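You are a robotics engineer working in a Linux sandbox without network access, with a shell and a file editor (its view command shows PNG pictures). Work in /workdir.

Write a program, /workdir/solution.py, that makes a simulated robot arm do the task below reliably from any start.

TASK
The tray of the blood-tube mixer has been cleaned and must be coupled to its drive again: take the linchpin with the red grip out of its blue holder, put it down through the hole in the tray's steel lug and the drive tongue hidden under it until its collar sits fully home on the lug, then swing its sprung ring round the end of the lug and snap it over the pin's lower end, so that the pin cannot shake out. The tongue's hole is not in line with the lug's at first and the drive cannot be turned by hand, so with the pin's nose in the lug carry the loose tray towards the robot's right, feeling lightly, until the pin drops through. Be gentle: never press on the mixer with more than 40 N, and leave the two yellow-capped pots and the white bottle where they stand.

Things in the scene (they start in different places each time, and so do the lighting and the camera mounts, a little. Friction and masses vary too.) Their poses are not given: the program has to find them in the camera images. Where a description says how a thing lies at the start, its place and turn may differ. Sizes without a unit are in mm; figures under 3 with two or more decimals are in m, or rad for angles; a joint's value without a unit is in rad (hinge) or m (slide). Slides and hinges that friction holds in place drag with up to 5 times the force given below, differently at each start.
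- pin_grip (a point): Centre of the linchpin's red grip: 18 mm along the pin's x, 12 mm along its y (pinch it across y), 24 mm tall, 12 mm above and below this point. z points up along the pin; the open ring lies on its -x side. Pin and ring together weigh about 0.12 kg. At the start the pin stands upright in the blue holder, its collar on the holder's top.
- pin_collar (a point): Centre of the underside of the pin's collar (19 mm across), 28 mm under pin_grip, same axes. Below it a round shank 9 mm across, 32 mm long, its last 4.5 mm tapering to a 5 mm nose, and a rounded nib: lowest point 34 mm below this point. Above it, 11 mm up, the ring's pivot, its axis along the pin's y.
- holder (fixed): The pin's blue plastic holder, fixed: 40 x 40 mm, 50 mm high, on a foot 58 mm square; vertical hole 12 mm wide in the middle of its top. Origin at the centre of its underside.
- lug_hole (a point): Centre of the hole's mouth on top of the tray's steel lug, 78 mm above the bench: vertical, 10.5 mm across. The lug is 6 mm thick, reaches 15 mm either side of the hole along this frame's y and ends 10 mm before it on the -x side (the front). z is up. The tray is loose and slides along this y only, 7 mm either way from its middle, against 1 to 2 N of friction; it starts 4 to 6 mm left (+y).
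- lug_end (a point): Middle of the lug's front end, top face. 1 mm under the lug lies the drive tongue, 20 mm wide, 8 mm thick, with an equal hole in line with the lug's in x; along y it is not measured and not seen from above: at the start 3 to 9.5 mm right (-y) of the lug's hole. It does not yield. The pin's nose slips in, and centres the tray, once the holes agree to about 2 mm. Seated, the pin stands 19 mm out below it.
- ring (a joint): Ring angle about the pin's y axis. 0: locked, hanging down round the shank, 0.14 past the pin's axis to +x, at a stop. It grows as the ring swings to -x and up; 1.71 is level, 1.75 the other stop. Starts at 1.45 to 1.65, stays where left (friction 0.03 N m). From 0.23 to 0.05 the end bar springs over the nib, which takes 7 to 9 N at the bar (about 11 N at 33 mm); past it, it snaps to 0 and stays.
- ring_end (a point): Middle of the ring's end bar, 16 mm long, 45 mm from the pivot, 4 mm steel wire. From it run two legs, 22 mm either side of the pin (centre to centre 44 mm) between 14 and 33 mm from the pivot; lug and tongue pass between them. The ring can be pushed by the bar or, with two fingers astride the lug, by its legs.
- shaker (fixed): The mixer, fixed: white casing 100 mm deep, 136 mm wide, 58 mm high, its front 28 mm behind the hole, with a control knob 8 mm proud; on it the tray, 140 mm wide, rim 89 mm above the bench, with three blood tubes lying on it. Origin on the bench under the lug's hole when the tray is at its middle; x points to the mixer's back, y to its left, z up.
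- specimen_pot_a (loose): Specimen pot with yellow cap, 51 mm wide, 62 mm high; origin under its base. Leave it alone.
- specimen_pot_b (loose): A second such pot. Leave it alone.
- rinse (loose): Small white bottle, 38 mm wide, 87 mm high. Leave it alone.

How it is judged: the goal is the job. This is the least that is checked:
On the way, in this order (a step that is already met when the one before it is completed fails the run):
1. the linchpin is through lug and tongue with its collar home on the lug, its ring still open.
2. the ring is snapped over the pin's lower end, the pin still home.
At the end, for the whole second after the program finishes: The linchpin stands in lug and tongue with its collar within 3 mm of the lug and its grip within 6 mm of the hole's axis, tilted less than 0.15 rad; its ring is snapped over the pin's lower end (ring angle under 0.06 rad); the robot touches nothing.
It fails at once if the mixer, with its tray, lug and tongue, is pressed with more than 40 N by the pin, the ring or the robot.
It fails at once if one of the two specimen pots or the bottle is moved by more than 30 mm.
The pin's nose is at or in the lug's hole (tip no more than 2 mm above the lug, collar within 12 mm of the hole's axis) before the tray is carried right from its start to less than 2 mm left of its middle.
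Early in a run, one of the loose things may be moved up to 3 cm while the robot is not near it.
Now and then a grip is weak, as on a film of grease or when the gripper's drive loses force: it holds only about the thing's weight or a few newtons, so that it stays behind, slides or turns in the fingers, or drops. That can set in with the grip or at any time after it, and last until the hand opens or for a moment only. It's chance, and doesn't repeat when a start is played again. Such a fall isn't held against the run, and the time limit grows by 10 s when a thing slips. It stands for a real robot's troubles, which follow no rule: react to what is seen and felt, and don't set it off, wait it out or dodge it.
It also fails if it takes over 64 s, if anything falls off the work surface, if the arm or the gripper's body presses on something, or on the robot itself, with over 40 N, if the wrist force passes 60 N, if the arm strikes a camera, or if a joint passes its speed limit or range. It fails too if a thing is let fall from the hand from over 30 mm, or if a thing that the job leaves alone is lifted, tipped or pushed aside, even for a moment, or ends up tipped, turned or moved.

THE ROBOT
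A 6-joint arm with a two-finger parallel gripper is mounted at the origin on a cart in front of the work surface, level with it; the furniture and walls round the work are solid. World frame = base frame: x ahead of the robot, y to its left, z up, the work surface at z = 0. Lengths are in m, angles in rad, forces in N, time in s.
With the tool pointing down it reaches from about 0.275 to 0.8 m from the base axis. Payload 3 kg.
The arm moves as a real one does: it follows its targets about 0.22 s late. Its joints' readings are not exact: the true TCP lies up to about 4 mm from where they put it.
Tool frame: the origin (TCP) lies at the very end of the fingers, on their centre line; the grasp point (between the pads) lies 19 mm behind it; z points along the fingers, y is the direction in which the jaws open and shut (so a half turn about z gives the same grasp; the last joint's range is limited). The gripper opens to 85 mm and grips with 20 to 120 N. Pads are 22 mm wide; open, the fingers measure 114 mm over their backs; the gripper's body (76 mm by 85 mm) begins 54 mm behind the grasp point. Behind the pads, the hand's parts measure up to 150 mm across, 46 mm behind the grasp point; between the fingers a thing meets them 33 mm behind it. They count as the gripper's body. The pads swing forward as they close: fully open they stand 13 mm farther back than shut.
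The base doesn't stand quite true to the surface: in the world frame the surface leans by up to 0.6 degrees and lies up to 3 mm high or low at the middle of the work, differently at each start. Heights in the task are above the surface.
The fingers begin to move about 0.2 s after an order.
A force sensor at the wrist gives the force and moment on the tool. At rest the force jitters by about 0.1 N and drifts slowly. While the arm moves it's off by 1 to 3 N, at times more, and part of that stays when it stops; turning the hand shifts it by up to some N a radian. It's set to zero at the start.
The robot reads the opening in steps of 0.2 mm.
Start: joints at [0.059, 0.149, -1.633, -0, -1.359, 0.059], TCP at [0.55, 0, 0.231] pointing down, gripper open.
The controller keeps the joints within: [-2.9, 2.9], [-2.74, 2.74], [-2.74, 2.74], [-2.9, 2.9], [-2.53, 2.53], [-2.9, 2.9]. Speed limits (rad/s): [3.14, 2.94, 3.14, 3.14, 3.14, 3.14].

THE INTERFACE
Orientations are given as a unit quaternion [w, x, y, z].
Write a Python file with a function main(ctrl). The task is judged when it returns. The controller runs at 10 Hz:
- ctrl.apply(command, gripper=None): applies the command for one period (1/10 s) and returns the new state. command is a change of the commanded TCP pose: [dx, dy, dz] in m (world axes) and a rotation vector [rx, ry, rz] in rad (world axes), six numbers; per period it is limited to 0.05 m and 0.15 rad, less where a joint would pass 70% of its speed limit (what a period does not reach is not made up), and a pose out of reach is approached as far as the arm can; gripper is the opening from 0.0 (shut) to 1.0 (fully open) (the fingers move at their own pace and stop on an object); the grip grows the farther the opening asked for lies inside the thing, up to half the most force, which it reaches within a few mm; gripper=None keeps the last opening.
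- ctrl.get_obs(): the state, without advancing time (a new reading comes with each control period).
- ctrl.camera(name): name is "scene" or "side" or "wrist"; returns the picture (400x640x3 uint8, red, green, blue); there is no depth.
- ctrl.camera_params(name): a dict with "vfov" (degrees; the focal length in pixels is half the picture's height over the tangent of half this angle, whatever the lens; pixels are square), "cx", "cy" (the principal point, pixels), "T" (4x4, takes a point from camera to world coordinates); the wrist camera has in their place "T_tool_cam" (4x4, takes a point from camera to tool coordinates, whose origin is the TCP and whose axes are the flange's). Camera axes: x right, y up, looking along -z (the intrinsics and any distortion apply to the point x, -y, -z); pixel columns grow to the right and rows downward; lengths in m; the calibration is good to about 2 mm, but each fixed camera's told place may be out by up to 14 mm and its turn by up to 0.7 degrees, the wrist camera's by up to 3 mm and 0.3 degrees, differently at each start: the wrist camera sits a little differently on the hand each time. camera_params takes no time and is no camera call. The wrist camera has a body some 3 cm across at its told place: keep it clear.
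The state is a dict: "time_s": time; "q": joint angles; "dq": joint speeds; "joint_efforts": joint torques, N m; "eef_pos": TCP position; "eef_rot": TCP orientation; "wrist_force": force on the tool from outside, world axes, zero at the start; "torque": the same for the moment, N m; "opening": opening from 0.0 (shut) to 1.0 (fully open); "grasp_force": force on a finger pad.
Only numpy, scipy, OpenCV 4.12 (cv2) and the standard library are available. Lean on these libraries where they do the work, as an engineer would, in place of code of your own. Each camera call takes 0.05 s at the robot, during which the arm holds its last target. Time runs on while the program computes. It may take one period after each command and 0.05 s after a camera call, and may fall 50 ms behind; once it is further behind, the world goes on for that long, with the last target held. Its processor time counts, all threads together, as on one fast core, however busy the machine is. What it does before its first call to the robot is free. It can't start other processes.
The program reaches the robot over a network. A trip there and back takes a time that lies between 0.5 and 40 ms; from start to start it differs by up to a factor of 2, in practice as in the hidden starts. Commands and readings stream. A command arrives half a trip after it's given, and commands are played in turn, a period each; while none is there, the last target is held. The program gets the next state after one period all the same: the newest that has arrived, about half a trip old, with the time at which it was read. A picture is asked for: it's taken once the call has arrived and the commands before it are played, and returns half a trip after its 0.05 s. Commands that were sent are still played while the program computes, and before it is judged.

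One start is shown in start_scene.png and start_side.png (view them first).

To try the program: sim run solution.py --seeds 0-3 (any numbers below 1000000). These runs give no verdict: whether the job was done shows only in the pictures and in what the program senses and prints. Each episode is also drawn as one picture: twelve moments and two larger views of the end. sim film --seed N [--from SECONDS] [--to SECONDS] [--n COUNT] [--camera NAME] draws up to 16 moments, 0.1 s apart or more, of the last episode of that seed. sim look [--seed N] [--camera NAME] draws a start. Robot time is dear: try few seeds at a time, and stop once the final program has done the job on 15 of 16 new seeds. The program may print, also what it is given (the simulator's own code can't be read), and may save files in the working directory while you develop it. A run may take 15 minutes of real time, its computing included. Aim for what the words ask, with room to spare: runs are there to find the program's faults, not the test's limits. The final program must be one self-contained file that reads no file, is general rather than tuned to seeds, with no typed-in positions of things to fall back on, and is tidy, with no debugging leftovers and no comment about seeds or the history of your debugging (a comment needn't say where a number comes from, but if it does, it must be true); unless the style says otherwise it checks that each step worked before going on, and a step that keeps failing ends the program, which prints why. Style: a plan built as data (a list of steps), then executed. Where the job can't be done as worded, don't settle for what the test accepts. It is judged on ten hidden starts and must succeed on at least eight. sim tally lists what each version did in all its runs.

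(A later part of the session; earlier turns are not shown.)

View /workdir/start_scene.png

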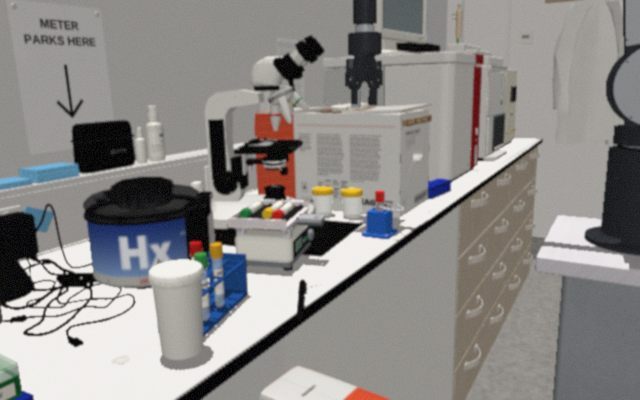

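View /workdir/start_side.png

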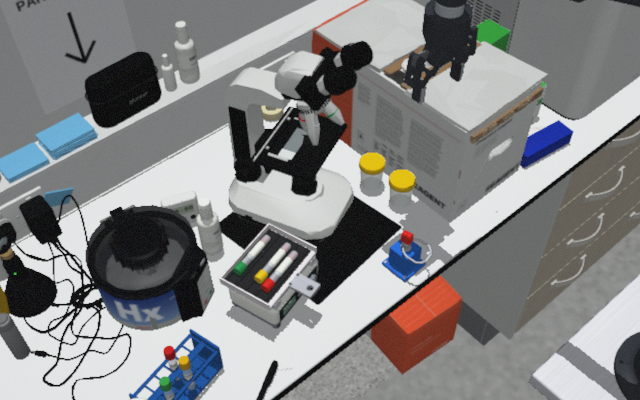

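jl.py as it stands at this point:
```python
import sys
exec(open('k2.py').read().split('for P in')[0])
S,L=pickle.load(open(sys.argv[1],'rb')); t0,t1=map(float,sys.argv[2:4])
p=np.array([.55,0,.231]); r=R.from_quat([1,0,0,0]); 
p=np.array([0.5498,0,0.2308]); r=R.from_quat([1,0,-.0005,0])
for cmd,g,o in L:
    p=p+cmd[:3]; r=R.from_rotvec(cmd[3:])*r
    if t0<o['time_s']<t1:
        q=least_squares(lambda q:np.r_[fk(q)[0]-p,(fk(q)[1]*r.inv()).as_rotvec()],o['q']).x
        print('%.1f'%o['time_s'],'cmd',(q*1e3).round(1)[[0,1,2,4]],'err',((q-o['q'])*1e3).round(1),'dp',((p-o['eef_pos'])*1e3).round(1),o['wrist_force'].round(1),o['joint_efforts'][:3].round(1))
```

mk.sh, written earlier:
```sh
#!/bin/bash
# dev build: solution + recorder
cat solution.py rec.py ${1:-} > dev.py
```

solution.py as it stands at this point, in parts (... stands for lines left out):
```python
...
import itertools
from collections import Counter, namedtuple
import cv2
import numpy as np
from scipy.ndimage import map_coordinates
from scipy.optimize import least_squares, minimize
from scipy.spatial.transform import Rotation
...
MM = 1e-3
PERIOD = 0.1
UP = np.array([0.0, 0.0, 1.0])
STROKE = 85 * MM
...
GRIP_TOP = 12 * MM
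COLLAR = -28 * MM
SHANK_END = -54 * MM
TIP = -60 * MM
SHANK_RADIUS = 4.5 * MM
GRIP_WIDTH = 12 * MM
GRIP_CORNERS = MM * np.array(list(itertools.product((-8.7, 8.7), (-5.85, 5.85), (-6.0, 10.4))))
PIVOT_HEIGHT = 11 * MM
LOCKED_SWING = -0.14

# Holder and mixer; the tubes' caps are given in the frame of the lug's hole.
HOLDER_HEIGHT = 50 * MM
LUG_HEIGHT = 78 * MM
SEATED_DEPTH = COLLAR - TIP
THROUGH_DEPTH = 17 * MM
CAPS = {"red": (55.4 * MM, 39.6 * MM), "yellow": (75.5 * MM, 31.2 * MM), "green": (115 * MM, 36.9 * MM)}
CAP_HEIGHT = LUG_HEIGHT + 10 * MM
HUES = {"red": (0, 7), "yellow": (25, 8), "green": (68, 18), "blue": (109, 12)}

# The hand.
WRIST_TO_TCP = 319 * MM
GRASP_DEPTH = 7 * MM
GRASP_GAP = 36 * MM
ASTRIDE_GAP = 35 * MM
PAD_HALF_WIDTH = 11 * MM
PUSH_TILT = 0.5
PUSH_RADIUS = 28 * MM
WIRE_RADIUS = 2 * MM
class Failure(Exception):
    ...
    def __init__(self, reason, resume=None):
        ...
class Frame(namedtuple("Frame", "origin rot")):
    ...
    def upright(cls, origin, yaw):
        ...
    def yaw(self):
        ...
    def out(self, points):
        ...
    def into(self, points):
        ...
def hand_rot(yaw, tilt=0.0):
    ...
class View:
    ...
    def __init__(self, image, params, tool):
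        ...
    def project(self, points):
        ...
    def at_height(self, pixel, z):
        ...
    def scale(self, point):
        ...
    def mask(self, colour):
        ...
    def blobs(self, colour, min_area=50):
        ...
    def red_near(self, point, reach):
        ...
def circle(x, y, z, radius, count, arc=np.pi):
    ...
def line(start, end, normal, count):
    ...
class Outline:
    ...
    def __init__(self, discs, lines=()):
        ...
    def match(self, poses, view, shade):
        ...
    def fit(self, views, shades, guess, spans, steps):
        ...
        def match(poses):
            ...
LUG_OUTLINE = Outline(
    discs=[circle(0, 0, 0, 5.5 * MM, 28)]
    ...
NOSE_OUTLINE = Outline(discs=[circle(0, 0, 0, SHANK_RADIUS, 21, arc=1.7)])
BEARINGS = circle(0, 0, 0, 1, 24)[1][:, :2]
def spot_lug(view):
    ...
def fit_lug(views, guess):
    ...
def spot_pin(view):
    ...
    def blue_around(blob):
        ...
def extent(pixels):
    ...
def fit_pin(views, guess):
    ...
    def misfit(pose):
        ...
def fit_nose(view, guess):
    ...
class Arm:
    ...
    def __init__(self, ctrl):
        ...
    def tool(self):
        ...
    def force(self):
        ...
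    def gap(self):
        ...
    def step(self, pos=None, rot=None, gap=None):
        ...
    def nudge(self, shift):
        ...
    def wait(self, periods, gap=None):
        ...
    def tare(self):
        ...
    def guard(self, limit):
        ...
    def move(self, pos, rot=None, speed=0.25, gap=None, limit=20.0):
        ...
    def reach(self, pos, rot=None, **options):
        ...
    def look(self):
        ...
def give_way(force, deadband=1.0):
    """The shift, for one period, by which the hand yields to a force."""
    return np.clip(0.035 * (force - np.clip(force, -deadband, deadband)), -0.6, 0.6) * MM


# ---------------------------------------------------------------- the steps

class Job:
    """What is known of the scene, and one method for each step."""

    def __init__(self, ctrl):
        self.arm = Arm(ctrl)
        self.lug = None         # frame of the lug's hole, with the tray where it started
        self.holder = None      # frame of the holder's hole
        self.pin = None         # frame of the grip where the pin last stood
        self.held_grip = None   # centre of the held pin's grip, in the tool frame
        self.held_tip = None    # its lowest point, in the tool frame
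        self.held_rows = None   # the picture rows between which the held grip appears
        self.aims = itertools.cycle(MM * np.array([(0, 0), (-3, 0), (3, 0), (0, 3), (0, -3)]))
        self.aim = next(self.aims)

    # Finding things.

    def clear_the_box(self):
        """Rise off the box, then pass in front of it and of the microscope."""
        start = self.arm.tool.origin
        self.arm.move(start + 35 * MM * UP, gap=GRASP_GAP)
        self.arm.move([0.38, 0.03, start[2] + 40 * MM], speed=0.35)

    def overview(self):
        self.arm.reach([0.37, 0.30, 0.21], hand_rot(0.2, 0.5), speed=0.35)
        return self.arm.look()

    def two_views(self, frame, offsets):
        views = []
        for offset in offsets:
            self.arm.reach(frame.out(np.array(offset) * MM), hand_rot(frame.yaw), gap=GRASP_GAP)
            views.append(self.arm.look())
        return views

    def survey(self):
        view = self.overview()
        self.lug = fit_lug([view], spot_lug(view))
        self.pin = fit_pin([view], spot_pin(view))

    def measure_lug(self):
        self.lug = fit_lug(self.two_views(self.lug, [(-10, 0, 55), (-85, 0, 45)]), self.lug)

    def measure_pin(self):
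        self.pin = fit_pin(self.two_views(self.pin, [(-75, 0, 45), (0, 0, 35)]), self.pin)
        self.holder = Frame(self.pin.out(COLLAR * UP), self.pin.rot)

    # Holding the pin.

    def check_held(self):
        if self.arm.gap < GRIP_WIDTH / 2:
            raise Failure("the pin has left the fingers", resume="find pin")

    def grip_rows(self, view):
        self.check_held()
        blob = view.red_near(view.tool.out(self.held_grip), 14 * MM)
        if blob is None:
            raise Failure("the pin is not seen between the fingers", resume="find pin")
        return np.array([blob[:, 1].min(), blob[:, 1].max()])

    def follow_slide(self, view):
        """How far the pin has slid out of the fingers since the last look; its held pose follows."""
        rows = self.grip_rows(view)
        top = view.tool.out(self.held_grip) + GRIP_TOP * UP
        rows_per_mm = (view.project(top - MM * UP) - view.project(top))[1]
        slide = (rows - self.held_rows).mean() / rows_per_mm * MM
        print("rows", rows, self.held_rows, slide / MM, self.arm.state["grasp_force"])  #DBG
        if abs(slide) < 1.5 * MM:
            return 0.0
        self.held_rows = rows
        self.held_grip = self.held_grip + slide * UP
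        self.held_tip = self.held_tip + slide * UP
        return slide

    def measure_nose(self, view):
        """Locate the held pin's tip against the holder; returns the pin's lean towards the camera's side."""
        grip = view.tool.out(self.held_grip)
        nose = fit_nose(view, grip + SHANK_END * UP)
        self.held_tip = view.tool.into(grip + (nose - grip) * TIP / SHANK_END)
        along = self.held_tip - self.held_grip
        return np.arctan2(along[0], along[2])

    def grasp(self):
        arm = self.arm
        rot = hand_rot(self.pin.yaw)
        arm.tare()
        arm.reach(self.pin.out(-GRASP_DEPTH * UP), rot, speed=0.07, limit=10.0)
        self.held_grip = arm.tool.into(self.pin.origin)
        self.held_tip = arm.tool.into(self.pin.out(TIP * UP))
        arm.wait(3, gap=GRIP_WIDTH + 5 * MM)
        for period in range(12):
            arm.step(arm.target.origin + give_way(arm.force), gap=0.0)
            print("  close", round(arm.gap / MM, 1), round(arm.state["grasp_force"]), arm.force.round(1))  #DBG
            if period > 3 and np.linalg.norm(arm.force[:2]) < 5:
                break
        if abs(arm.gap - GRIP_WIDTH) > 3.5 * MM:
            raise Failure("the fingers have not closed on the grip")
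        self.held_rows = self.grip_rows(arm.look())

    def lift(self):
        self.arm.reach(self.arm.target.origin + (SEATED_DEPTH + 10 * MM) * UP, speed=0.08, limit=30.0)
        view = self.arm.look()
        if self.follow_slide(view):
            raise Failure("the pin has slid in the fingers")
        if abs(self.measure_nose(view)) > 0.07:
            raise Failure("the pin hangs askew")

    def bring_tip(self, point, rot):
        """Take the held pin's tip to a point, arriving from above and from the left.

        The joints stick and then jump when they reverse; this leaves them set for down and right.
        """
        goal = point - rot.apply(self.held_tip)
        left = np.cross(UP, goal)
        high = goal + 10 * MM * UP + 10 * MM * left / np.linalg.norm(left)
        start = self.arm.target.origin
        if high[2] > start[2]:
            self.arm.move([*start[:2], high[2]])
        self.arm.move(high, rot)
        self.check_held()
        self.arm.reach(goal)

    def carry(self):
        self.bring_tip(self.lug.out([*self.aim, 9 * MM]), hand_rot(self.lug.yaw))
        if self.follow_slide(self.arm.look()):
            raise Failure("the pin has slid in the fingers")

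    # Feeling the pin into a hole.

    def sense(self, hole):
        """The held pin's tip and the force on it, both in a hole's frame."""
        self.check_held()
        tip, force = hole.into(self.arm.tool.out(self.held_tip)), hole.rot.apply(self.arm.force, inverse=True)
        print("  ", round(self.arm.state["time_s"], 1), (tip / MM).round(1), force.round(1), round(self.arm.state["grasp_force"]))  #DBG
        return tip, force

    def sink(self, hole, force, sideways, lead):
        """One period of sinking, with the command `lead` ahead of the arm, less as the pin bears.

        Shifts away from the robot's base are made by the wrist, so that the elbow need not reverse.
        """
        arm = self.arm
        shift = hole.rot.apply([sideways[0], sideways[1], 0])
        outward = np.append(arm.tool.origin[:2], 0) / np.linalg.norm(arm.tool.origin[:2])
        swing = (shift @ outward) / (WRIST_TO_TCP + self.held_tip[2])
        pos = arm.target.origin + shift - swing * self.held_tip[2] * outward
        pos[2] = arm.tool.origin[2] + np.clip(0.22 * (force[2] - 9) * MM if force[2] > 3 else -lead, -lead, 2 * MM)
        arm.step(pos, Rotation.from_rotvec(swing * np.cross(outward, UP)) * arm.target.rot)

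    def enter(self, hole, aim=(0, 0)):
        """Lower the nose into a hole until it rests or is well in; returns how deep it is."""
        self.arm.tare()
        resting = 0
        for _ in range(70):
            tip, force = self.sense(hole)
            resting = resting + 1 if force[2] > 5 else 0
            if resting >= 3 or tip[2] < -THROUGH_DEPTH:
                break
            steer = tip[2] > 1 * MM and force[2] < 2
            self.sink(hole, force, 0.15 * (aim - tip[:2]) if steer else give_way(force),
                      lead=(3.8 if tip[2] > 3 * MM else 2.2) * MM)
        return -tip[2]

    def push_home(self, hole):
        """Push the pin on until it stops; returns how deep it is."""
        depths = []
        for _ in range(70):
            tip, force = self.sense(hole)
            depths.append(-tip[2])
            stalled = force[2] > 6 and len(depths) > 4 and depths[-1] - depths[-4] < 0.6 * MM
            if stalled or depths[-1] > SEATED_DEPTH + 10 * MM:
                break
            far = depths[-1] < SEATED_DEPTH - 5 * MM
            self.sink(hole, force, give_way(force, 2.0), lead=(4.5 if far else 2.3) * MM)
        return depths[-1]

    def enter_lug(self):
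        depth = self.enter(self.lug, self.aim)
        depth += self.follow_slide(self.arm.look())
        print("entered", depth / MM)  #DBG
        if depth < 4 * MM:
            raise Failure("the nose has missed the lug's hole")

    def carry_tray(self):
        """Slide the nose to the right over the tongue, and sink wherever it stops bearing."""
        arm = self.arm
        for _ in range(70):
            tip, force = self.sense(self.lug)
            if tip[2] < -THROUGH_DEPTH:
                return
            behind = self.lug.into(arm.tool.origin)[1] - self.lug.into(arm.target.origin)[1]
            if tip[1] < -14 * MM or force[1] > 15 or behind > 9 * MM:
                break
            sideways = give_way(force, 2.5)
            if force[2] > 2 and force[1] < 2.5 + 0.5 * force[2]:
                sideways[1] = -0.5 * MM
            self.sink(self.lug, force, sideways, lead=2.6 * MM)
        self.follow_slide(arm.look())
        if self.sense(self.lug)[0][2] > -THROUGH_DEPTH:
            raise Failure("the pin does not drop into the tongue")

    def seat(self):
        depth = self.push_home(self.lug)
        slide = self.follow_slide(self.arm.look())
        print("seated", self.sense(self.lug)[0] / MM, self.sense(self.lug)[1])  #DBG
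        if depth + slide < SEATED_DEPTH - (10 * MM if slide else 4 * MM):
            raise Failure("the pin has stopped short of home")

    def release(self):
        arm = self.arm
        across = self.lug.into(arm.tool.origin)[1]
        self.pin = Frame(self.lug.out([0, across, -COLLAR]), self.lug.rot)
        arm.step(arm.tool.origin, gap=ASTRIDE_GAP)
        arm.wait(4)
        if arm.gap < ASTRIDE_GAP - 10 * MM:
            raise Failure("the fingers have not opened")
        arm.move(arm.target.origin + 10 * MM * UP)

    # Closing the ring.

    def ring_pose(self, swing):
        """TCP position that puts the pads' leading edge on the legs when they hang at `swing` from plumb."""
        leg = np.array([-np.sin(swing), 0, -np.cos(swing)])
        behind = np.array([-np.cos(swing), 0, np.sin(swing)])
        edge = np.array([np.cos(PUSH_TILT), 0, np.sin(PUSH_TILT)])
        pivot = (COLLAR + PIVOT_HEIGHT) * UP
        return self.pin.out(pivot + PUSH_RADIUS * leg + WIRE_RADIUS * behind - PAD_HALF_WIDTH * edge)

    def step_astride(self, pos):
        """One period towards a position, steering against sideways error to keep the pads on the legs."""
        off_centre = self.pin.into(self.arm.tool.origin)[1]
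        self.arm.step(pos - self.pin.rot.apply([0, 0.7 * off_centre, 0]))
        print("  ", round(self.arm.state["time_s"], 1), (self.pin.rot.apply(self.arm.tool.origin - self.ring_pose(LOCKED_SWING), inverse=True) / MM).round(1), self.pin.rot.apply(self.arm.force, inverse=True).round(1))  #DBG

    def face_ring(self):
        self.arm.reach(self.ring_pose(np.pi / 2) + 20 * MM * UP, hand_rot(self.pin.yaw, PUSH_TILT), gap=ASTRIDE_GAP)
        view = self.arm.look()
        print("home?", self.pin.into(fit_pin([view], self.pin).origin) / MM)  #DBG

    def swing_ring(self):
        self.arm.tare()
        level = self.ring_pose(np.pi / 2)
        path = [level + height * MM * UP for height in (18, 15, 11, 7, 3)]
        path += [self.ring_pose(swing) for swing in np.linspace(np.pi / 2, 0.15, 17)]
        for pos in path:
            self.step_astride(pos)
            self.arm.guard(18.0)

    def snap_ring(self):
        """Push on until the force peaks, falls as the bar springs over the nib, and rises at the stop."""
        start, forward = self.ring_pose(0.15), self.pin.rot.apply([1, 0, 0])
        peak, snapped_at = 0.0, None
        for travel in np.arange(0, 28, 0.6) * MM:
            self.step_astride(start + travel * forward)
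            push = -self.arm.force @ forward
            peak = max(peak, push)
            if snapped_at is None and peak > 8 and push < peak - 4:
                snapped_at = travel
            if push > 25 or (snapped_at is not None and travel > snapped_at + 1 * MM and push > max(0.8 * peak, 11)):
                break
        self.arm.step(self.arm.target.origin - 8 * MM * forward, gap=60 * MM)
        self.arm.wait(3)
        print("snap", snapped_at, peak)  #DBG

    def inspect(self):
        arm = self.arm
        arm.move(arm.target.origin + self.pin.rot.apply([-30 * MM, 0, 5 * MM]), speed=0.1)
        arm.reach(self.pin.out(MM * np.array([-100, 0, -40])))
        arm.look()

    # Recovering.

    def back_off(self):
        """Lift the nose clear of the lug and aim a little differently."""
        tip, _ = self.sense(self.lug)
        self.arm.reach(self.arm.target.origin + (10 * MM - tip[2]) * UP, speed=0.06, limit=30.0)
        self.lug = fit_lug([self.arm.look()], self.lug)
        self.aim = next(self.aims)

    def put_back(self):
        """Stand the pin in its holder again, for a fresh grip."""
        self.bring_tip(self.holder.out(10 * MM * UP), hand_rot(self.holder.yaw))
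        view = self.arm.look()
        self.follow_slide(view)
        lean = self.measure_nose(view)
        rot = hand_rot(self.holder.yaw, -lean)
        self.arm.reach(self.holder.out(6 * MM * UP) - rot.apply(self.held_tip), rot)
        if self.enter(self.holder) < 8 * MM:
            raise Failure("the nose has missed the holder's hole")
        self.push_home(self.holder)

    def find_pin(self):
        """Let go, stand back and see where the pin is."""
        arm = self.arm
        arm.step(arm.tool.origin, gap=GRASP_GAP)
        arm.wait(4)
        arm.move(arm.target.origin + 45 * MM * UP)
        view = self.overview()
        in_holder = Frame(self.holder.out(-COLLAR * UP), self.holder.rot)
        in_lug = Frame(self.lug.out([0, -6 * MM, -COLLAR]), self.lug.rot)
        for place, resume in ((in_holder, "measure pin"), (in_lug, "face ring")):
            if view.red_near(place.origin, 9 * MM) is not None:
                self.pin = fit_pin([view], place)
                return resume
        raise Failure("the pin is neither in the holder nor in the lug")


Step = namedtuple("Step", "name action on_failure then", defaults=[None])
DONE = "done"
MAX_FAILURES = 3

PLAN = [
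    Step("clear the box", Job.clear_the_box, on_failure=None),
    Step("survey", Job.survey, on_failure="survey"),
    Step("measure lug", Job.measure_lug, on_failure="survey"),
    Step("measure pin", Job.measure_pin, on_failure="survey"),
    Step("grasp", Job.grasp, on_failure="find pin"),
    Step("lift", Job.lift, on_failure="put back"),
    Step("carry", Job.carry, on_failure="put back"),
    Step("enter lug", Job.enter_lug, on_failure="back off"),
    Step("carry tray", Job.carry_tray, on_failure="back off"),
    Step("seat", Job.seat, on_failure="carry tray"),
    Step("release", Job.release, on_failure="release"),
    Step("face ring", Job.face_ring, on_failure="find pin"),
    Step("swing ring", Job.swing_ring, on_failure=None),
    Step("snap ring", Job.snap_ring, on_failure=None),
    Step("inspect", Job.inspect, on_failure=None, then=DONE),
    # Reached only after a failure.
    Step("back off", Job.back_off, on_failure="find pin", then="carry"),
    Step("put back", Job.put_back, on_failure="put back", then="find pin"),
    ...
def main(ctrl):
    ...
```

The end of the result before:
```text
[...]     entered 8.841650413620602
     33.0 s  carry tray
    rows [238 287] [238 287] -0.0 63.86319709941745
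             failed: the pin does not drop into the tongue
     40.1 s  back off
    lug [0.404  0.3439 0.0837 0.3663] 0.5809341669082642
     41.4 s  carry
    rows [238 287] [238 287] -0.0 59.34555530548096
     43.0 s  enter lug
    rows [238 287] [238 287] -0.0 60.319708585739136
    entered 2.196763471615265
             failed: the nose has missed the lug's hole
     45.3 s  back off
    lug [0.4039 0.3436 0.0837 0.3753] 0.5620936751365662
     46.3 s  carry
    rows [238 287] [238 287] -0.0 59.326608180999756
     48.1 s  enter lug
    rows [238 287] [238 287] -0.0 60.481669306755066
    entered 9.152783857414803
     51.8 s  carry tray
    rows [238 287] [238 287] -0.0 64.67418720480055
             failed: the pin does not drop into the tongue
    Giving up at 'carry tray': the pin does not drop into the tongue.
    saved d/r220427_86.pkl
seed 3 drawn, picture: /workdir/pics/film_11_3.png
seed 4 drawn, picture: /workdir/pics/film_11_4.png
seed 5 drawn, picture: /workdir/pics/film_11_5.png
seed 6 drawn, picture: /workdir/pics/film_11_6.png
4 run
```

```bash
cd /workdir; sed -n '/enter lug/,/back off/p' d/r220427_86.txt | head -120 | tail -n +25; python3 jl.py d/r220427_86.pkl 18.3 23 | cut -c1-4,42-; sed -n '/put back/,/find pin/p' d/r220425_38.txt | awk 'NR%4==0'; grep close d/r220425_38.txt
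```

```text
   17.9 [ 0.2 -0.4 -4.8] [-0.1 -0.3 -0.1] 59
   18.0 [ 0.1 -0.4 -5.3] [-0.2  0.1 -0.4] 59
   18.1 [ 0.2 -0.4 -5.8] [ 0.  -0.  -0.3] 59
   18.2 [ 0.2 -0.4 -6.2] [-0.2  0.  -0.4] 59
   18.3 [ 0.1 -0.2 -6.7] [-0.3 -0.1 -0.3] 59
   18.4 [-0.3  0.6 -7.3] [ 0.   0.  -0.1] 59
   18.5 [-0.4  0.8 -7.7] [ 0.2 -0.5  0.1] 59
   18.6 [-0.5  0.8 -8.2] [ 0.1 -1.  -0. ] 59
   18.7 [-0.3  0.8 -8.5] [-0.6 -1.3  5.1] 60
   18.8 [-0.2  0.9 -8.6] [-1.4 -1.5  8.1] 60
   18.9 [-0.2  0.9 -8.6] [-1.7 -1.7  9.2] 61
rows [238 287] [238 287] -0.0 60.57608127593994
entered 8.627422495526087
 19.0 s  carry tray
   19.0 [-0.2  0.9 -8.6] [-1.6 -1.9  9.1] 61
   19.1 [-0.1  0.9 -8.6] [-1.4 -1.9  9.3] 61
   19.2 [-0.1  0.9 -8.6] [-1.5 -1.8  9.1] 61
   19.3 [-0.2  0.9 -8.6] [-1.6 -1.8  9.1] 61
   19.4 [-0.2  0.9 -8.6] [-1.5 -1.9  9.3] 61
   19.5 [-0.1  0.9 -8.6] [-1.6 -1.8  9.1] 61
   19.6 [-0.1  0.9 -8.6] [-1.5 -1.9  9.1] 61
   19.7 [-0.1  0.9 -8.6] [-1.5 -1.8  9.5] 61
   19.8 [-0.2  0.9 -8.6] [-1.6 -1.8  9.2] 61
   19.9 [-0.1  0.9 -8.6] [-1.6 -1.8  9.3] 61
   20.0 [-0.2  0.9 -8.6] [-1.6 -1.6  9.6] 61
   20.1 [-0.1  0.9 -8.6] [-1.6 -1.7  9.3] 61
   20.2 [-0.1  0.9 -8.6] [-1.5 -1.7  9.4] 61
   20.3 [-0.1  0.9 -8.6] [-1.6 -1.4  9.2] 61
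   20.4 [-0.1  0.9 -8.6] [-1.2 -1.4  9.2] 61
   20.5 [ 0.   0.6 -8.6] [-1.5  1.   8.9] 61
   20.6 [ 0.2  0.1 -8.6] [-1.2  1.2  8.3] 60
   20.7 [ 0.4 -0.3 -8.6] [-0.8  1.2  7.9] 60
   20.8 [ 0.5 -0.7 -8.6] [-1.2  1.8  7.4] 60
   20.9 [ 0.4 -1.2 -8.6] [-0.8  2.4  7.1] 60
   21.0 [ 0.4 -1.7 -8.6] [-1.3  2.2  6.2] 60
   21.1 [ 0.2 -2.6 -8.6] [-0.5  1.8  4.5] 60
   21.2 [-0.2 -5.  -8.7] [ 0.   1.5 -0.8] 59
   21.3 [-0.1 -7.3 -8.7] [-0.3  1.4 -0.4] 59
   21.4 [ 0.2 -8.8 -8.8] [-0.7  1.5  0.4] 59
   21.5 [-0.1 -9.8 -9.7] [-0.2  3.1  1.3] 60
   21.6 [ -0.4 -10.1 -10.3] [0.2 5.1 2.9] 60
   21.7 [ -0.4 -10.1 -10.4] [0.1 5.5 3.5] 60
   21.8 [ -0.5 -10.1 -10.7] [0.3 6.3 4.1] 60
   21.9 [ -0.6 -10.1 -10.8] [0.4 6.6 4. ] 60
   22.0 [ -0.6 -10.2 -10.9] [0.4 6.6 3.9] 60
   22.1 [ -0.6 -10.2 -10.8] [0.3 6.6 4. ] 60
   22.2 [ -0.6 -10.2 -10.8] [0.4 6.7 3.9] 60
   22.3 [ -0.6 -10.2 -10.8] [0.4 6.6 3.9] 60
   22.4 [ -0.6 -10.2 -10.8] [0.3 6.6 4. ] 60
   22.5 [ -0.6 -10.1 -10.8] [0.3 6.7 4. ] 60
   22.6 [ -0.6 -10.2 -10.8] [0.4 6.6 4. ] 60
   22.7 [ -0.6 -10.2 -10.8] [0.2 6.8 3.9] 60
   22.8 [ -0.6 -10.1 -10.8] [0.3 6.6 3.8] 60
   22.9 [ -0.6 -10.2 -10.8] [0.4 6.9 4. ] 60
   23.0 [ -0.6 -10.2 -10.8] [0.4 6.7 4. ] 60
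   23.1 [ -0.6 -10.2 -10.8] [0.3 6.8 3.9] 60
   23.2 [ -0.6 -10.2 -10.8] [0.3 6.7 4. ] 60
   23.3 [ -0.6 -10.2 -10.8] [0.3 6.5 4. ] 60
   23.4 [ -0.6 -10.2 -10.9] [0.2 6.6 3.9] 60
   23.5 [ -0.6 -10.2 -10.8] [0.2 6.6 4. ] 60
   23.6 [ -0.6 -10.2 -10.9] [0.3 6.7 3.8] 60
   23.7 [ -0.6 -10.2 -10.8] [0.2 6.7 4. ] 60
   23.8 [ -0.6 -10.1 -10.8] [0.2 6.6 4.1] 60
   23.9 [ -0.6 -10.2 -10.8] [0.2 6.7 3.9] 60
   24.0 [ -0.6 -10.2 -10.8] [0.3 6.6 3.9] 60
   24.1 [ -0.4 -10.1 -10.8] [-0.6  5.7  3.5] 60
   24.2 [ -0.4 -10.1 -10.8] [-0.6  5.7  3.5] 60
   24.3 [ -0.4 -10.1 -10.9] [-0.6  5.9  3.4] 60
   24.4 [ -0.4 -10.1 -10.9] [-0.7  5.8  3.5] 60
   24.5 [ -0.4 -10.1 -10.8] [-0.6  5.8  3.4] 60
   24.6 [ -0.4 -10.1 -10.9] [-0.5  5.9  3.4] 60
   24.7 [ -0.4 -10.1 -10.9] [-0.6  5.8  3.3] 60
   24.8 [ -0.4 -10.1 -10.9] [-0.5  5.7  3.5] 60
   24.9 [ -0.4 -10.1 -10.8] [-0.6  5.7  3.4] 60
   25.0 [ -0.2 -10.  -10.9] [-0.9  5.7  4. ] 60
   25.1 [ -0.2 -10.  -11.1] [-0.4  6.6  4.4] 60
   25.2 [ -0.2 -10.  -11.1] [-0.5  6.7  4.2] 60
   25.3 [ -0.2 -10.  -11.1] [-0.6  6.7  4.2] 60
   25.4 [ -0.2 -10.  -11.1] [-0.5  6.6  4.3] 60
   25.5 [ -0.2 -10.  -11.1] [-0.5  6.6  4.3] 60
   25.6 [ -0.2 -10.  -11.2] [-0.5  6.5  4.3] 60
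   25.7 [ -0.2 -10.  -11.1] [-0.3  6.6  4.2] 60
   25.8 [ -0.2 -10.  -11.2] [-0.5  6.7  4.2] 60
   25.9 [ -0.1 -10.  -11.2] [-1.   5.6  3.7] 60
rows [238 287] [238 287] -0.0 60.01121520996094
   26.1 [  0.   -9.9 -11.2] [-1.5  5.7  3.4] 60
         failed: the pin does not drop into the tongue
 26.1 s  back off
 29.2 s  enter lug
   29.4 [-2.7 -0.1  9.6] [ 0.2  0.1 -0.1] 59
   29.5 [-2.6 -0.3  9.6] [-0.1 -0.   0.2] 59
   29.6 [-2.5 -0.3  9.1] [0.1 0.  0.3] 59
   29.7 [-2.6 -0.3  7.7] [ 0.3  0.1 -0.2] 59
   29.8 [-2.8 -0.4  6.7] [ 0.1 -0.5  0. ] 59
   29.9 [-2.7 -0.4  6. ] [-0.1 -0.1  0.3] 59
   30.0 [-2.7 -0.4  5. ] [0.1 0.2 0.3] 59
18.3] err [ 1.1  2.1 -1.   0.7  2.2 -0.3] dp [-0.7  0.5 -1.7] [-0.4 -0.1 -1.3] [13.1 -3.5  8.3]
18.4] err [-0.   2.1 -1.  -0.3  2.3 -0.4] dp [-0.1 -0.1 -1.7] [-0.2  0.1 -1.1] [11.3 -3.5  8.3]
18.5] err [-0.3  2.2 -1.  -0.4  2.5 -0.4] dp [ 0.1 -0.2 -1.7] [ 0.2 -0.4 -0.9] [11.9 -3.4  8.3]
18.6] err [-0.3  2.2 -1.  -0.3  2.5 -0.4] dp [ 0.1 -0.2 -1.6] [ 0.2 -0.8 -1.1] [11.9 -3.4  8.4]
18.7] err [-0.3  2.4 -1.2 -0.3  2.7 -0.3] dp [ 0.  -0.3 -1.9] [-0.3 -1.3  4. ] [11.6 -1.6  7.3]
18.8] err [-0.3  1.1 -0.4 -0.2  0.1 -0.4] dp [-0.1 -0.4 -0.8] [-0.9 -1.8  7.1] [11.4  0.1  6. ]
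18.9] err [-0.4  0.3  0.2 -0.3 -1.3 -0.4] dp [-0.1 -0.4 -0.1] [-1.1 -2.1  8.2] [11.4 -0.9  6.4]
19.1] err [-1.2  0.1  0.3 -0.3 -2.1 -1.3] dp [ 0.1 -0.9  0. ] [-0.9 -2.2  8.2] [11.2 -4.8  8. ]
19.2] err [-2.1  0.   0.4 -0.2 -2.7 -2.2] dp [ 0.3 -1.3  0.1] [-1.  -2.1  8. ] [10.  -5.8  8.5]
19.3] err [-3.   0.1  0.3 -0.2 -3.1 -3.1] dp [ 0.5 -1.8  0. ] [-1.1 -2.2  8.1] [ 8.2 -6.4  8.7]
19.4] err [-3.9  0.1  0.4 -0.2 -3.6 -4. ] dp [ 0.7 -2.2  0.1] [-0.9 -2.2  8.3] [ 6.3 -6.5  8.8]
19.5] err [-4.7  0.1  0.4 -0.1 -4.1 -4.8] dp [ 0.9 -2.7  0.1] [-1.1 -2.1  8.1] [ 4.2 -6.6  8.8]
19.6] err [-5.6  0.1  0.4 -0.1 -4.5 -5.7] dp [ 1.1 -3.1  0.1] [-0.9 -2.2  8. ] [ 2.1 -6.7  8.9]
19.7] err [-6.4  0.2  0.4 -0.1 -5.  -5.8] dp [ 1.3 -3.6  0.1] [-0.9 -2.1  8.5] [ 0.1 -6.6  9. ]
19.8] err [-7.3  0.1  0.5 -0.1 -5.7 -5.9] dp [ 1.5 -4.   0.2] [-1.  -2.2  8.2] [-2.  -6.6  8.9]
19.9] err [-8.2  0.1  0.4 -0.  -6.  -5.9] dp [ 1.7 -4.5  0.1] [-1.1 -2.2  8.2] [-4.1 -6.7  9.1]
20.0] err [-9.1  0.1  0.5 -0.  -6.6 -5.9] dp [ 1.9 -4.9  0.1] [-1.1 -2.   8.5] [-6.1 -6.7  9.1]
20.1] err [-9.9  0.1  0.5  0.  -7.1 -5.9] dp [ 2.1 -5.4  0.2] [-1.1 -2.1  8.3] [-8.2 -6.7  9.2]
20.2] err [-10.8   0.1   0.5   0.   -7.5  -5.8] dp [ 2.3 -5.8  0.1] [-1.  -2.   8.4] [-10.3  -6.7   9.2]
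20.3] err [-11.7   0.1   0.6   0.1  -8.1  -5.9] dp [ 2.5 -6.3  0.1] [-1.1 -1.8  8.1] [-12.4  -6.7   9.2]
20.4] err [-12.6   0.2   0.5   0.1  -8.4  -5.9] dp [ 2.6 -6.7  0.1] [-0.9 -1.6  8.2] [-14.5  -6.6   9.2]
20.5] err [-12.7   0.2   0.5  -0.   -9.   -5.8] dp [ 2.6 -6.9  0.1] [-1.9  0.5  7.8] [-12.6  -6.4   9.2]
20.6] err [-12.7   0.3   0.5   0.   -9.3  -5.9] dp [ 2.5 -7.   0. ] [-1.7  0.8  7.3] [-12.9  -6.3   9.3]
20.7] err [-12.7   0.5   0.3   0.   -9.6  -5.9] dp [ 2.4 -7.1 -0.1] [-1.3  0.9  6.8] [-12.9  -6.    9.2]
20.8] err [-12.8   0.5   0.3  -0.   -9.9  -5.9] dp [ 2.3 -7.3 -0.2] [-1.9  1.3  6.4] [-13.2  -5.4   9.1]
20.9] err [-12.9   0.7   0.2  -0.   -9.3  -5.9] dp [ 2.4 -7.2 -0.3] [-1.8  2.   6. ] [-13.6  -4.9   8.9]
21.0] err [-13.    0.8   0.1   0.   -9.2  -5.9] dp [ 2.4 -7.3 -0.4] [-2.2  1.7  5.1] [-13.6  -4.3   8.8]
21.1] err [-12.5   1.    0.    0.1  -8.1  -5.1] dp [ 2.4 -6.9 -0.6] [-1.3  1.5  3.5] [-15.2  -4.1   8.8]
21.2] err [-9.5  1.4 -0.2  0.1 -4.6 -4.2] dp [ 2.  -5.  -0.9] [-0.7  1.5 -1.9] [-13.4  -3.6   8.7]
21.3] err [-5.5  3.2 -1.7  0.   0.7 -2.7] dp [ 1.  -3.  -2.5] [-1.   1.3 -1.5] [-12.7  -2.    8.3]
21.4] err [-2.6  3.2 -1.7  0.1  1.3 -1.7] dp [ 0.2 -1.7 -2.5] [-1.4  1.2 -0.6] [-12.5   0.2   6.4]
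21.5] err [-1.1  1.9 -1.3  0.   1.3 -1.1] dp [-0.  -0.8 -1.6] [-1.5  2.9  0.2] [-12.9  -3.8   7.4]
21.6] err [-0.8  2.2 -1.5 -0.1  3.1 -0.7] dp [ 0.1 -0.4 -2. ] [-1.9  4.9  1.9] [-14.6  -2.4   6.1]
21.7] err [-0.5  2.7 -2.1 -0.1  4.5 -0.4] dp [ 0.1 -0.3 -2.5] [-2.   5.3  2.5] [-14.8  -0.9   4.6]
21.8] err [-0.4  0.7 -1.  -0.1  2.  -0.2] dp [ 0.1 -0.1 -0.9] [-2.2  6.1  3.1] [-14.7  -1.1   3.4]
21.9] err [-0.2  0.6 -1.1 -0.1  2.3  0.1] dp [ 0.1  0.  -0.9] [-2.2  6.4  3. ] [-14.4  -2.2   3.8]
22.0] err [ 0.1  0.8 -1.2 -0.1  2.8  0.3] dp [ 0.   0.2 -1. ] [-2.2  6.4  2.9] [-13.9  -3.2   4.1]
22.1] err [ 0.4  0.8 -1.3 -0.1  3.   0.6] dp [-0.   0.3 -1.1] [-2.3  6.3  2.9] [-13.3  -3.    4.1]
22.2] err [ 0.6  0.8 -1.3 -0.1  3.2  0.8] dp [-0.1  0.4 -1.1] [-2.2  6.5  2.9] [-12.7  -2.8   4. ]
22.3] err [ 0.9  0.8 -1.3 -0.1  3.3  1.1] dp [-0.2  0.5 -1.1] [-2.1  6.4  2.8] [-12.1  -2.7   4. ]
22.4] err [ 1.1  0.8 -1.3 -0.1  3.4  1.3] dp [-0.2  0.7 -1.1] [-2.3  6.3  2.9] [-11.5  -2.7   4. ]
22.5] err [ 1.4  0.8 -1.3 -0.2  3.5  1.6] dp [-0.3  0.8 -1.1] [-2.3  6.4  2.9] [-10.9  -2.6   3.9]
22.6] err [ 1.7  0.8 -1.3 -0.2  3.6  1.8] dp [-0.3  0.9 -1.1] [-2.2  6.4  2.9] [-10.4  -2.7   4. ]
22.7] err [ 1.9  0.9 -1.3 -0.1  3.8  2.1] dp [-0.4  1.  -1.1] [-2.4  6.5  2.8] [-9.7 -2.7  4. ]
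22.8] err [ 2.1  0.8 -1.2 -0.2  3.9  2.4] dp [-0.4  1.2 -1. ] [-2.3  6.4  2.8] [-9.2 -2.7  4. ]
22.9] err [ 2.4  0.9 -1.3 -0.2  4.1  2.6] dp [-0.5  1.3 -1.1] [-2.3  6.6  2.9] [-8.5 -2.7  4. ]
   15.5 [ 0.2 -0.2  6.5] [0.  0.2 0. ] 27
   15.9 [-0.6  0.1  4.7] [-0.4 -0.   0.2] 27
   16.3 [ 2.3 -0.7  3.2] [-0.2 -0.   0.1] 27
   16.7 [-0.4  0.1  0.3] [ 0.4 -0.1  0.1] 27
   17.1 [-0.8  0.2 -1.7] [-0.1  0.2  0. ] 27
   17.5 [-0.9  0.2 -3.6] [0.3 0.1 0.2] 27
   17.9 [-0.9  0.2 -5.5] [ 0.3  0.4 -0.1] 27
   18.3 [-0.8  0.2 -7.3] [-0.3 -0.2 -0.3] 27
   18.7 [-0.9  0.2 -9.2] [-0.2  0.2  0.1] 27
   19.1 [ -0.9   0.2 -11.1] [ 0.1 -0.1  0.2] 27
   19.5 [ -0.9   0.2 -13.1] [0.  0.1 0.2] 27
   19.9 [ -0.9   0.2 -14.9] [0.1 0.2 0.3] 27
   20.3 [ -0.9   0.2 -16.8] [-0.   0.   0.2] 27
   20.6 [ -0.8   0.2 -18.6] [ 0.1 -0.1  0.3] 27
   21.0 [ -0.8   0.2 -23.4] [-0.1  0.4  0.1] 27
   21.4 [ -0.8   0.3 -28. ] [-0.   0.1 -0. ] 27
   21.8 [ -0.8   0.3 -30.5] [0.  0.4 0.5] 27
   22.2 [ -0.8   0.3 -32.7] [0.3 0.1 0.1] 27
   22.6 [ -0.5   0.2 -34.1] [0.  1.2 4.3] 28
   23.0 [ -0.8   0.3 -34.5] [ 0.5 -0.3  4.1] 29
   23.4 [ -1.1   0.4 -35.2] [ 0.4 -0.7  4.3] 29
   23.8 [ -0.5   0.2 -35.6] [-0.5  0.6  4.9] 30
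   24.2 [ -0.7   0.2 -36.8] [0.3 0.1 8.6] 28
  close 17.1 0 [ 0.1  0.1 -0.2]
  close 17.1 0 [ 0.1  0.2 -0.2]
  close 10.6 60 [-2.3 -0.9 10.3]
  close 10.6 61 [ 0.6 -0.  11. ]
  close 10.6 60 [0.9 0.6 4. ]
  close 17.1 0 [-0.1 -0.2  0. ]
  close 17.1 0 [-0.1 -0.1 -0. ]
  close 10.6 60 [-1.8 -2.1 11.4]
  close 10.6 62 [ 0.5 -1.6 12. ]
  close 10.6 62 [ 0.4 -1.6 11.9]
```

```bash
cd /workdir; cat > ed.py <<'E'
s=open('solution.py').read()
def rep(a,b):
    global s
    assert s.count(a)>=1,a
    s=s.replace(a,b)
def between(a,b,new):
    global s
    i=s.index(a); j=s.index(b,i); s=s[:i]+new+s[j:]
def save(): open('solution.py','w').write(s)
E
python3 - <<'E'
exec(open('ed.py').read())
rep("10 * MM * left /","15 * MM * left /")
rep('''        self.arm.move(high, rot)
''','''        self.arm.move(high, rot)
        self.arm.wait(2)
''')
between("    def sink(","    def enter_lug(",'''    def sink(self, hole, force, sideways, lead):
        """One period of sinking, with the command `lead` ahead of the arm, less as the pin bears.

        With no call for a sideways shift the command falls back on the arm, so that a stuck joint
        has nothing to catch up. Shifts to or from the base are made by the wrist, which sticks least.
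        """
        arm = self.arm
        shift = hole.rot.apply([sideways[0], sideways[1], 0])
        if not shift.any():
            shift = 0.4 * (arm.tool.out(self.held_tip) - arm.target.out(self.held_tip)) * [1, 1, 0]
        outward = np.append(arm.tool.origin[:2], 0) / np.linalg.norm(arm.tool.origin[:2])
        swing = (shift @ outward) / (WRIST_TO_TCP + self.held_tip[2])
        pos = arm.target.origin + shift - swing * self.held_tip[2] * outward
        pos[2] = arm.tool.origin[2] - np.interp(force[2], [3, 6, 11, 20], [lead, 1.8 * MM, 0, -2 * MM])
        arm.step(pos, Rotation.from_rotvec(swing * np.cross(outward, UP)) * arm.target.rot)

    def enter(self, hole, aim=(0, 0)):
        """Lower the nose into a hole until it rests or is well in; returns how deep it is."""
        self.arm.tare()
        resting = 0
        for _ in range(70):
            tip, force = self.sense(hole)
            resting = resting + 1 if force[2] > 5 else 0
            if resting >= 2 or tip[2] < -11 * MM:
                break
            steer = tip[2] > 1 * MM and force[2] < 2
            self.sink(hole, force, 0.15 * (aim - tip[:2]) if steer else give_way(force),
                      lead=(3.8 if tip[2] > 3 * MM else 2.2) * MM)
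        return -tip[2]

    def push_in(self, hole, limit):
        """Push the pin on until it stops or is `limit` deep; returns how deep it is."""
        depths = []
        for _ in range(70):
            tip, force = self.sense(hole)
            depths.append(-tip[2])
            stalled = force[2] > 7 and len(depths) > 4 and depths[-1] - depths[-4] < 0.6 * MM
            if stalled or depths[-1] > limit:
                break
            far = depths[-1] < SEATED_DEPTH - 4 * MM
            self.sink(hole, force, give_way(force, 3.0), lead=(5.0 if far else 2.3) * MM)
        return depths[-1]

''')
rep("self.push_home(self.lug)","self.push_in(self.lug, SEATED_DEPTH + 10 * MM)")
rep("THROUGH_DEPTH = 17","THROUGH_DEPTH = 16")
rep("behind > 9 * MM","behind > 10 * MM")
rep("lead=2.6 * MM","lead=3 * MM")
between("        self.push_home(self.holder)","        view = self.overview()\n        in_holder",'''        self.push_in(self.holder, SEATED_DEPTH - 3 * MM)
        self.let_go()

    def let_go(self):
        arm = self.arm
        arm.step(arm.tool.origin, gap=GRASP_GAP)
        arm.wait(4)
        arm.move(arm.target.origin + 40 * MM * UP)

    def find_pin(self):
        """Let go, stand back and see where the pin is."""
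        self.let_go()
''')
rep('on_failure="put back", then="find pin"','on_failure="put back", then="measure pin"')
save()
E
./mk.sh; sim run dev.py --seeds 5-6 > o.txt; cat o.txt; for f in $(grep saved o.txt | awk '{print $2}'); do sed -n '/enter lug/,/release/p' ${f%pkl}txt | tail -n +25| head -80; done
```

```text
seed 5: ran (49.18 s, 0.15 s of it while the program computed)
  peaks (forces smoothed over 0.04 s; joint_speed as a share of its limit): {'wrist_N': 15.32, 'joint_speed': 0.37}
  printed:
      0.0 s  clear the box
      1.0 s  survey
    lug [0.4642 0.409  0.078  0.3413] 0.7201219797134399
    pin [451.4764 117.6985  77.8849   0.3184] 0.6922801462244598
      2.9 s  measure lug
    lug [0.4642 0.4087 0.0773 0.3542] 0.5482017993927002
      5.8 s  measure pin
    pin [452.515  116.0805  73.9575   0.4657] 0.2942535221569922
      9.2 s  grasp
     12.3 s  lift
    rows [235 283] [238 287] 3.1931383715278567 50.61584293842316
             failed: the pin has slid in the fingers
     13.5 s  put back
    rows [235 283] [235 283] -0.0 50.61829626560211
    nose [ 1.9823 -0.5137  0.    ] 0.6796287894248962
     22.2 s  measure pin
    pin [453.2344 116.0756  73.8086   0.4822] 0.3621952777961746
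     24.6 s  grasp
     26.9 s  lift
    rows [238 287] [238 287] -0.0 59.48466181755066
    nose [ 0.5098 -0.6619  0.    ] 0.6753609776496887
     28.3 s  carry
    rows [238 287] [238 287] -0.0 59.480305910110474
     31.4 s  enter lug
    rows [238 287] [238 287] -0.0 60.84526062011719
    entered 8.624964218621688
     35.0 s  carry tray
     36.9 s  seat
    rows [238 287] [238 287] -0.0 60.718549489974976
    seated [  0.6373  -5.4557 -33.3625] [-6.3775  0.9777  9.035 ]
     39.0 s  release
     39.8 s  face ring
    pin [465.5457 403.7928 106.2698   0.371 ] 0.31701324952766446
    home? [-0.4222 -0.7528  0.9977]
     41.5 s  swing ring
     43.9 s  snap ring
    snap 0.009000000000000001 14.405028309016828
     46.4 s  inspect
    The pin is home and its ring is snapped shut.
    saved d/r220551_50.pkl
seed 6: ran (33.79 s, 0.14 s of it while the program computed)
  peaks (forces smoothed over 0.04 s; joint_speed as a share of its limit): {'wrist_N': 15.43, 'joint_speed': 0.36}
  printed:
      0.0 s  clear the box
      1.0 s  survey
    lug [0.3978 0.357  0.078  0.3615] 0.6752107739448547
    pin [446.4559 157.9125  78.2973   0.5649] 0.2711262306979686
      2.9 s  measure lug
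    lug [0.3991 0.356  0.0836 0.366 ] 0.6415802240371704
      5.8 s  measure pin
    pin [446.8041 160.1565  81.8433   0.5482] 0.273282432605648
      9.0 s  grasp
     11.3 s  lift
    rows [238 287] [238 287] -0.0 59.33381974697113
    nose [ 0.1859 -1.1894  0.    ] 0.6767218112945557
     12.7 s  carry
    rows [238 287] [238 287] -0.0 59.327781200408936
     15.4 s  enter lug
    rows [239 287] [238 287] -0.4578671719845689 60.76087832450867
    entered 8.635748076185513
     18.9 s  carry tray
     21.3 s  seat
    rows [239 287] [238 287] -0.45162412765129634 61.15695834159851
    seated [  0.1733  -6.9135 -33.5009] [-4.4786  0.3012 14.0558]
     23.3 s  release
     24.1 s  face ring
    pin [399.9018 349.5993 112.7036   0.3834] 0.3245791702550957
    home? [-1.5669 -0.7104  1.067 ]
     25.8 s  swing ring
     28.2 s  snap ring
    snap 0.010199999999999999 13.654448560530911
     31.0 s  inspect
    The pin is home and its ring is snapped shut.
    saved d/r220529_60.pkl
seed 5 drawn, picture: /workdir/pics/film_13_5.png
seed 6 drawn, picture: /workdir/pics/film_13_6.png
2 run
   33.9 [ 0.6 -0.1 -4.9] [ 0.  -0.3  0.1] 59
   34.0 [ 0.6 -0.  -5.4] [-0.  -0.1  0.5] 59
   34.1 [ 0.6 -0.  -5.8] [-0.5  0.6  0.9] 60
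   34.2 [ 0.6  0.  -6.2] [-1.   1.1  0.6] 60
   34.3 [ 0.6 -0.  -6.8] [-1.   1.4  0.4] 60
   34.4 [ 0.6 -0.  -7.3] [-1.5  1.3  0.5] 60
   34.5 [ 0.6  0.  -7.8] [-1.6  1.1  0.5] 60
   34.6 [ 0.7  0.  -8.3] [-1.5  1.3  0.3] 60
   34.7 [ 0.7  0.1 -8.4] [-2.3  0.7  4.7] 60
   34.8 [ 0.9  0.1 -8.5] [-3.3  0.1  7.8] 61
   34.9 [ 0.9  0.1 -8.6] [-3.5 -0.1  9.9] 61
rows [238 287] [238 287] -0.0 60.84526062011719
entered 8.624964218621688
 35.0 s  carry tray
   35.0 [ 0.9  0.1 -8.6] [-3.8 -0.   9.9] 61
   35.1 [ 0.9  0.1 -8.6] [-3.7 -0.1  9.8] 61
   35.2 [ 0.9  0.1 -8.6] [-3.6 -0.1  9.9] 61
   35.3 [ 1.1 -0.2 -8.6] [-4.3  2.5  9.4] 61
   35.4 [ 1.2 -0.5 -8.6] [-4.9  2.9  9.2] 61
   35.5 [ 1.2 -0.9 -8.7] [-5.3  2.9  8.3] 61
   35.6 [ 1.4 -1.3 -8.7] [-6.6  2.4  7.4] 61
   35.7 [ 1.5 -1.7 -8.7] [-7.2  2.2  6.1] 60
   35.8 [ 1.6 -2.1 -8.7] [-7.5  2.3  5.5] 60
   35.9 [ 1.1 -2.9 -9.4] [-5.   1.2  0.9] 60
   36.0 [ 1.1 -3.6 -9.6] [-4.8  1.2  1.5] 60
   36.1 [  0.9  -4.1 -10.5] [-3.1  1.7  0.5] 60
   36.2 [  0.6  -4.5 -11.4] [-1.8  1.4  0.2] 60
   36.3 [  0.4  -4.7 -12. ] [-1.1  1.4  0.4] 60
   36.4 [  0.1  -4.8 -12.5] [-0.4  1.1  0.4] 60
   36.5 [ -0.4  -5.1 -13.3] [0.3 1.2 0.4] 60
   36.6 [ -0.   -5.1 -14. ] [-0.5  0.9  0.3] 60
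   36.7 [  0.   -5.1 -14.7] [-0.6  1.   0.2] 60
   36.8 [  0.1  -5.1 -15.4] [-0.8  1.1  0.2] 60
   36.9 [  0.2  -5.2 -16.1] [-0.8  1.2  0.3] 60
 36.9 s  seat
   36.9 [  0.2  -5.2 -16.1] [-0.8  1.2  0.3] 60
   37.0 [  0.2  -5.2 -16.8] [-0.9  1.2  0.3] 60
   37.1 [  0.3  -5.3 -17.8] [-1.1  1.3  0.5] 60
   37.2 [  0.3  -5.3 -19.4] [-1.2  1.2  0.5] 60
   37.3 [  0.3  -5.4 -20.7] [-1.7  1.1  0.7] 60
   37.4 [  0.4  -5.4 -21.9] [-1.6  1.2  0.2] 60
   37.5 [  0.4  -5.5 -23.2] [-1.8  1.2  0.7] 60
   37.6 [  0.4  -5.5 -24.5] [-1.9  0.8  0.4] 60
   37.7 [  0.4  -5.5 -25.8] [-2.5  1.8  0.5] 60
   37.8 [  0.4  -5.6 -27.1] [-2.9  1.8  1. ] 60
   37.9 [  0.5  -5.6 -28.4] [-3.   2.1  0.7] 60
   38.0 [  0.5  -5.6 -29.7] [-3.2  2.2  1.2] 60
   38.1 [  0.5  -5.7 -30.6] [-3.3  2.7  0.7] 60
   38.2 [  0.5  -5.7 -30.7] [-3.9  2.5  1.1] 60
   38.3 [  0.7  -5.4 -31. ] [-4.5  1.9  1.1] 60
   38.4 [  0.6  -5.5 -31.8] [-3.5  1.9  0.7] 60
   38.5 [  0.5  -5.5 -32.5] [-3.1  1.6  0.7] 60
   38.6 [  0.5  -5.5 -32.8] [-3.6  1.6  0.8] 60
   38.7 [  0.6  -5.5 -33.3] [-3.7  2.   0.9] 60
   38.8 [  0.6  -5.5 -33.3] [-4.8  1.7  8.1] 60
   38.9 [  0.5  -5.5 -33.4] [-4.9  1.8  8.2] 60
rows [238 287] [238 287] -0.0 60.718549489974976
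   39.0 [  0.6  -5.5 -33.4] [-6.4  1.   9. ] 61
   39.0 [  0.6  -5.5 -33.4] [-6.4  1.   9. ] 61
seated [  0.6373  -5.4557 -33.3625] [-6.3775  0.9777  9.035 ]
 39.0 s  release
   17.9 [ 0.7 -0.1 -4.8] [ 0.1 -0.2 -0. ] 59
   18.0 [ 0.8 -0.1 -5.3] [-0.2  0.2 -0. ] 59
   18.1 [ 0.8 -0.1 -5.8] [-0.4  0.  -0. ] 59
   18.2 [ 0.7 -0.1 -6.2] [-0.8 -0.1  0.7] 59
   18.3 [ 0.7 -0.1 -6.7] [-0.9 -0.1  0.2] 59
   18.4 [ 0.7 -0.1 -7.3] [-1.3 -0.2  0.4] 59
   18.5 [ 0.7 -0.1 -7.7] [-1.4 -0.3  0.4] 59
   18.6 [ 0.6  0.3 -8.3] [-1.3 -0.3  0.4] 59
   18.7 [ 0.9 -0.1 -8.5] [-2.6  0.6  5.2] 60
   18.8 [ 1.  -0.1 -8.6] [-3.6  0.3  8.5] 60
rows [239 287] [238 287] -0.4578671719845689 60.76087832450867
entered 8.635748076185513
 18.9 s  carry tray
   18.9 [ 1.1 -0.1 -8.7] [-4.  -0.1 10.9] 61
   19.0 [ 1.2 -0.1 -8.7] [-4.2 -0.3 11.7] 61
   19.1 [ 1.1 -0.1 -8.7] [-4.3 -0.4 11.8] 61
   19.2 [ 1.1 -0.1 -8.7] [-4.3 -0.2 11.7] 61
   19.3 [ 1.3 -0.4 -8.7] [-4.7  2.3 11.2] 61
   19.4 [ 1.4 -0.7 -8.7] [-5.1  2.9 11. ] 61
   19.5 [ 1.5 -1.1 -8.7] [-5.8  2.8 10.9] 61
   19.6 [ 1.6 -1.5 -8.7] [-6.7  2.6 10.8] 61
   19.7 [ 1.7 -1.9 -8.8] [-7.2  2.6 10.1] 61
   19.8 [ 1.8 -2.2 -8.8] [-7.7  1.9  9.5] 61
   19.9 [ 1.6 -2.4 -8.8] [-6.7  2.5  9.1] 61
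   20.0 [ 1.6 -2.9 -8.8] [-6.7  2.4  7.9] 61
   20.1 [ 1.6 -3.4 -8.8] [-6.5  2.3  5.6] 60
   20.2 [ 1.5 -3.9 -8.9] [-6.5  1.8  3.5] 60
   20.3 [ 1.2 -4.7 -9.4] [-4.7  1.1  0.9] 59
   20.4 [  0.9  -5.4 -10.2] [-3.2  1.4  0.4] 59
   20.5 [  0.6  -5.9 -11. ] [-2.3  1.4  0.5] 59
   20.6 [  0.4  -6.3 -11.6] [-1.4  1.2  0.8] 59
   20.7 [ -0.   -6.5 -12.2] [-0.9  1.3  0.1] 59
   20.8 [ -0.5  -6.7 -13. ] [-0.2  1.3  0.5] 59
   20.9 [ -1.   -6.9 -13.6] [0.7 1.2 0.4] 59
   21.0 [ -1.   -6.9 -14.3] [-0.1  0.6  0.1] 59
   21.1 [ -0.9  -6.9 -15.2] [-0.1 -0.  -0.2] 59
   21.2 [ -0.8  -6.9 -15.9] [-0.3 -0.  -0.2] 59
   21.3 [ -0.8  -6.8 -16.6] [ 0.   0.2 -0.1] 59
 21.3 s  seat
   21.3 [ -0.8  -6.8 -16.6] [ 0.   0.2 -0.1] 59
   21.4 [ -0.8  -6.8 -17.4] [ 0.3 -0.   0.2] 59
   21.5 [ -0.6  -6.8 -18.4] [0.  0.2 0.2] 59
   21.6 [ -0.6  -6.8 -20. ] [-0.3 -0.2 -0. ] 59
   21.7 [ -0.7  -6.8 -21.3] [ 0.3  0.2 -0.1] 59
   21.8 [ -0.6  -6.8 -22.5] [ 0.1 -0.1  0.3] 59
   21.9 [ -0.5  -6.7 -23.8] [ 0.1 -0.1  0.2] 59
   22.0 [ -0.3  -7.1 -25.1] [-0.2  1.3  0.1] 59
   22.1 [ -0.3  -7.1 -26.4] [-0.7  1.5  0.2] 59
   22.2 [ -0.3  -7.  -27.7] [-0.7  1.3  0.5] 59
   22.3 [ -0.2  -7.1 -28.9] [-0.9  1.3  0.2] 59
   22.4 [ -0.2  -7.  -30.3] [-0.6  1.   0.1] 59
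   22.5 [ -0.2  -7.  -31.1] [-0.8  1.3 -0. ] 59
   22.6 [ -0.1  -7.  -31.2] [-1.1  1.2 -0. ] 59
   22.7 [  0.1  -6.9 -31.5] [-1.8  1.5 -0.2] 59
   22.8 [ -0.   -7.  -32.3] [-0.8  1.   0.1] 59
   22.9 [ -0.1  -7.  -32.9] [-0.9  1.3  0.2] 59
   23.0 [ -0.   -7.  -33.3] [-1.3  1.4  0.5] 59
   23.1 [  0.1  -6.9 -33.5] [-3.   1.   9.4] 60
   23.2 [  0.1  -6.9 -33.5] [-3.6  0.7 12.8] 61
rows [239 287] [238 287] -0.45162412765129634 61.15695834159851
   23.3 [  0.2  -6.9 -33.5] [-4.5  0.3 14.1] 61
   23.3 [  0.2  -6.9 -33.5] [-4.5  0.3 14.1] 61
seated [  0.1733  -6.9135 -33.5009] [-4.4786  0.3012 14.0558]
 23.3 s  release
```

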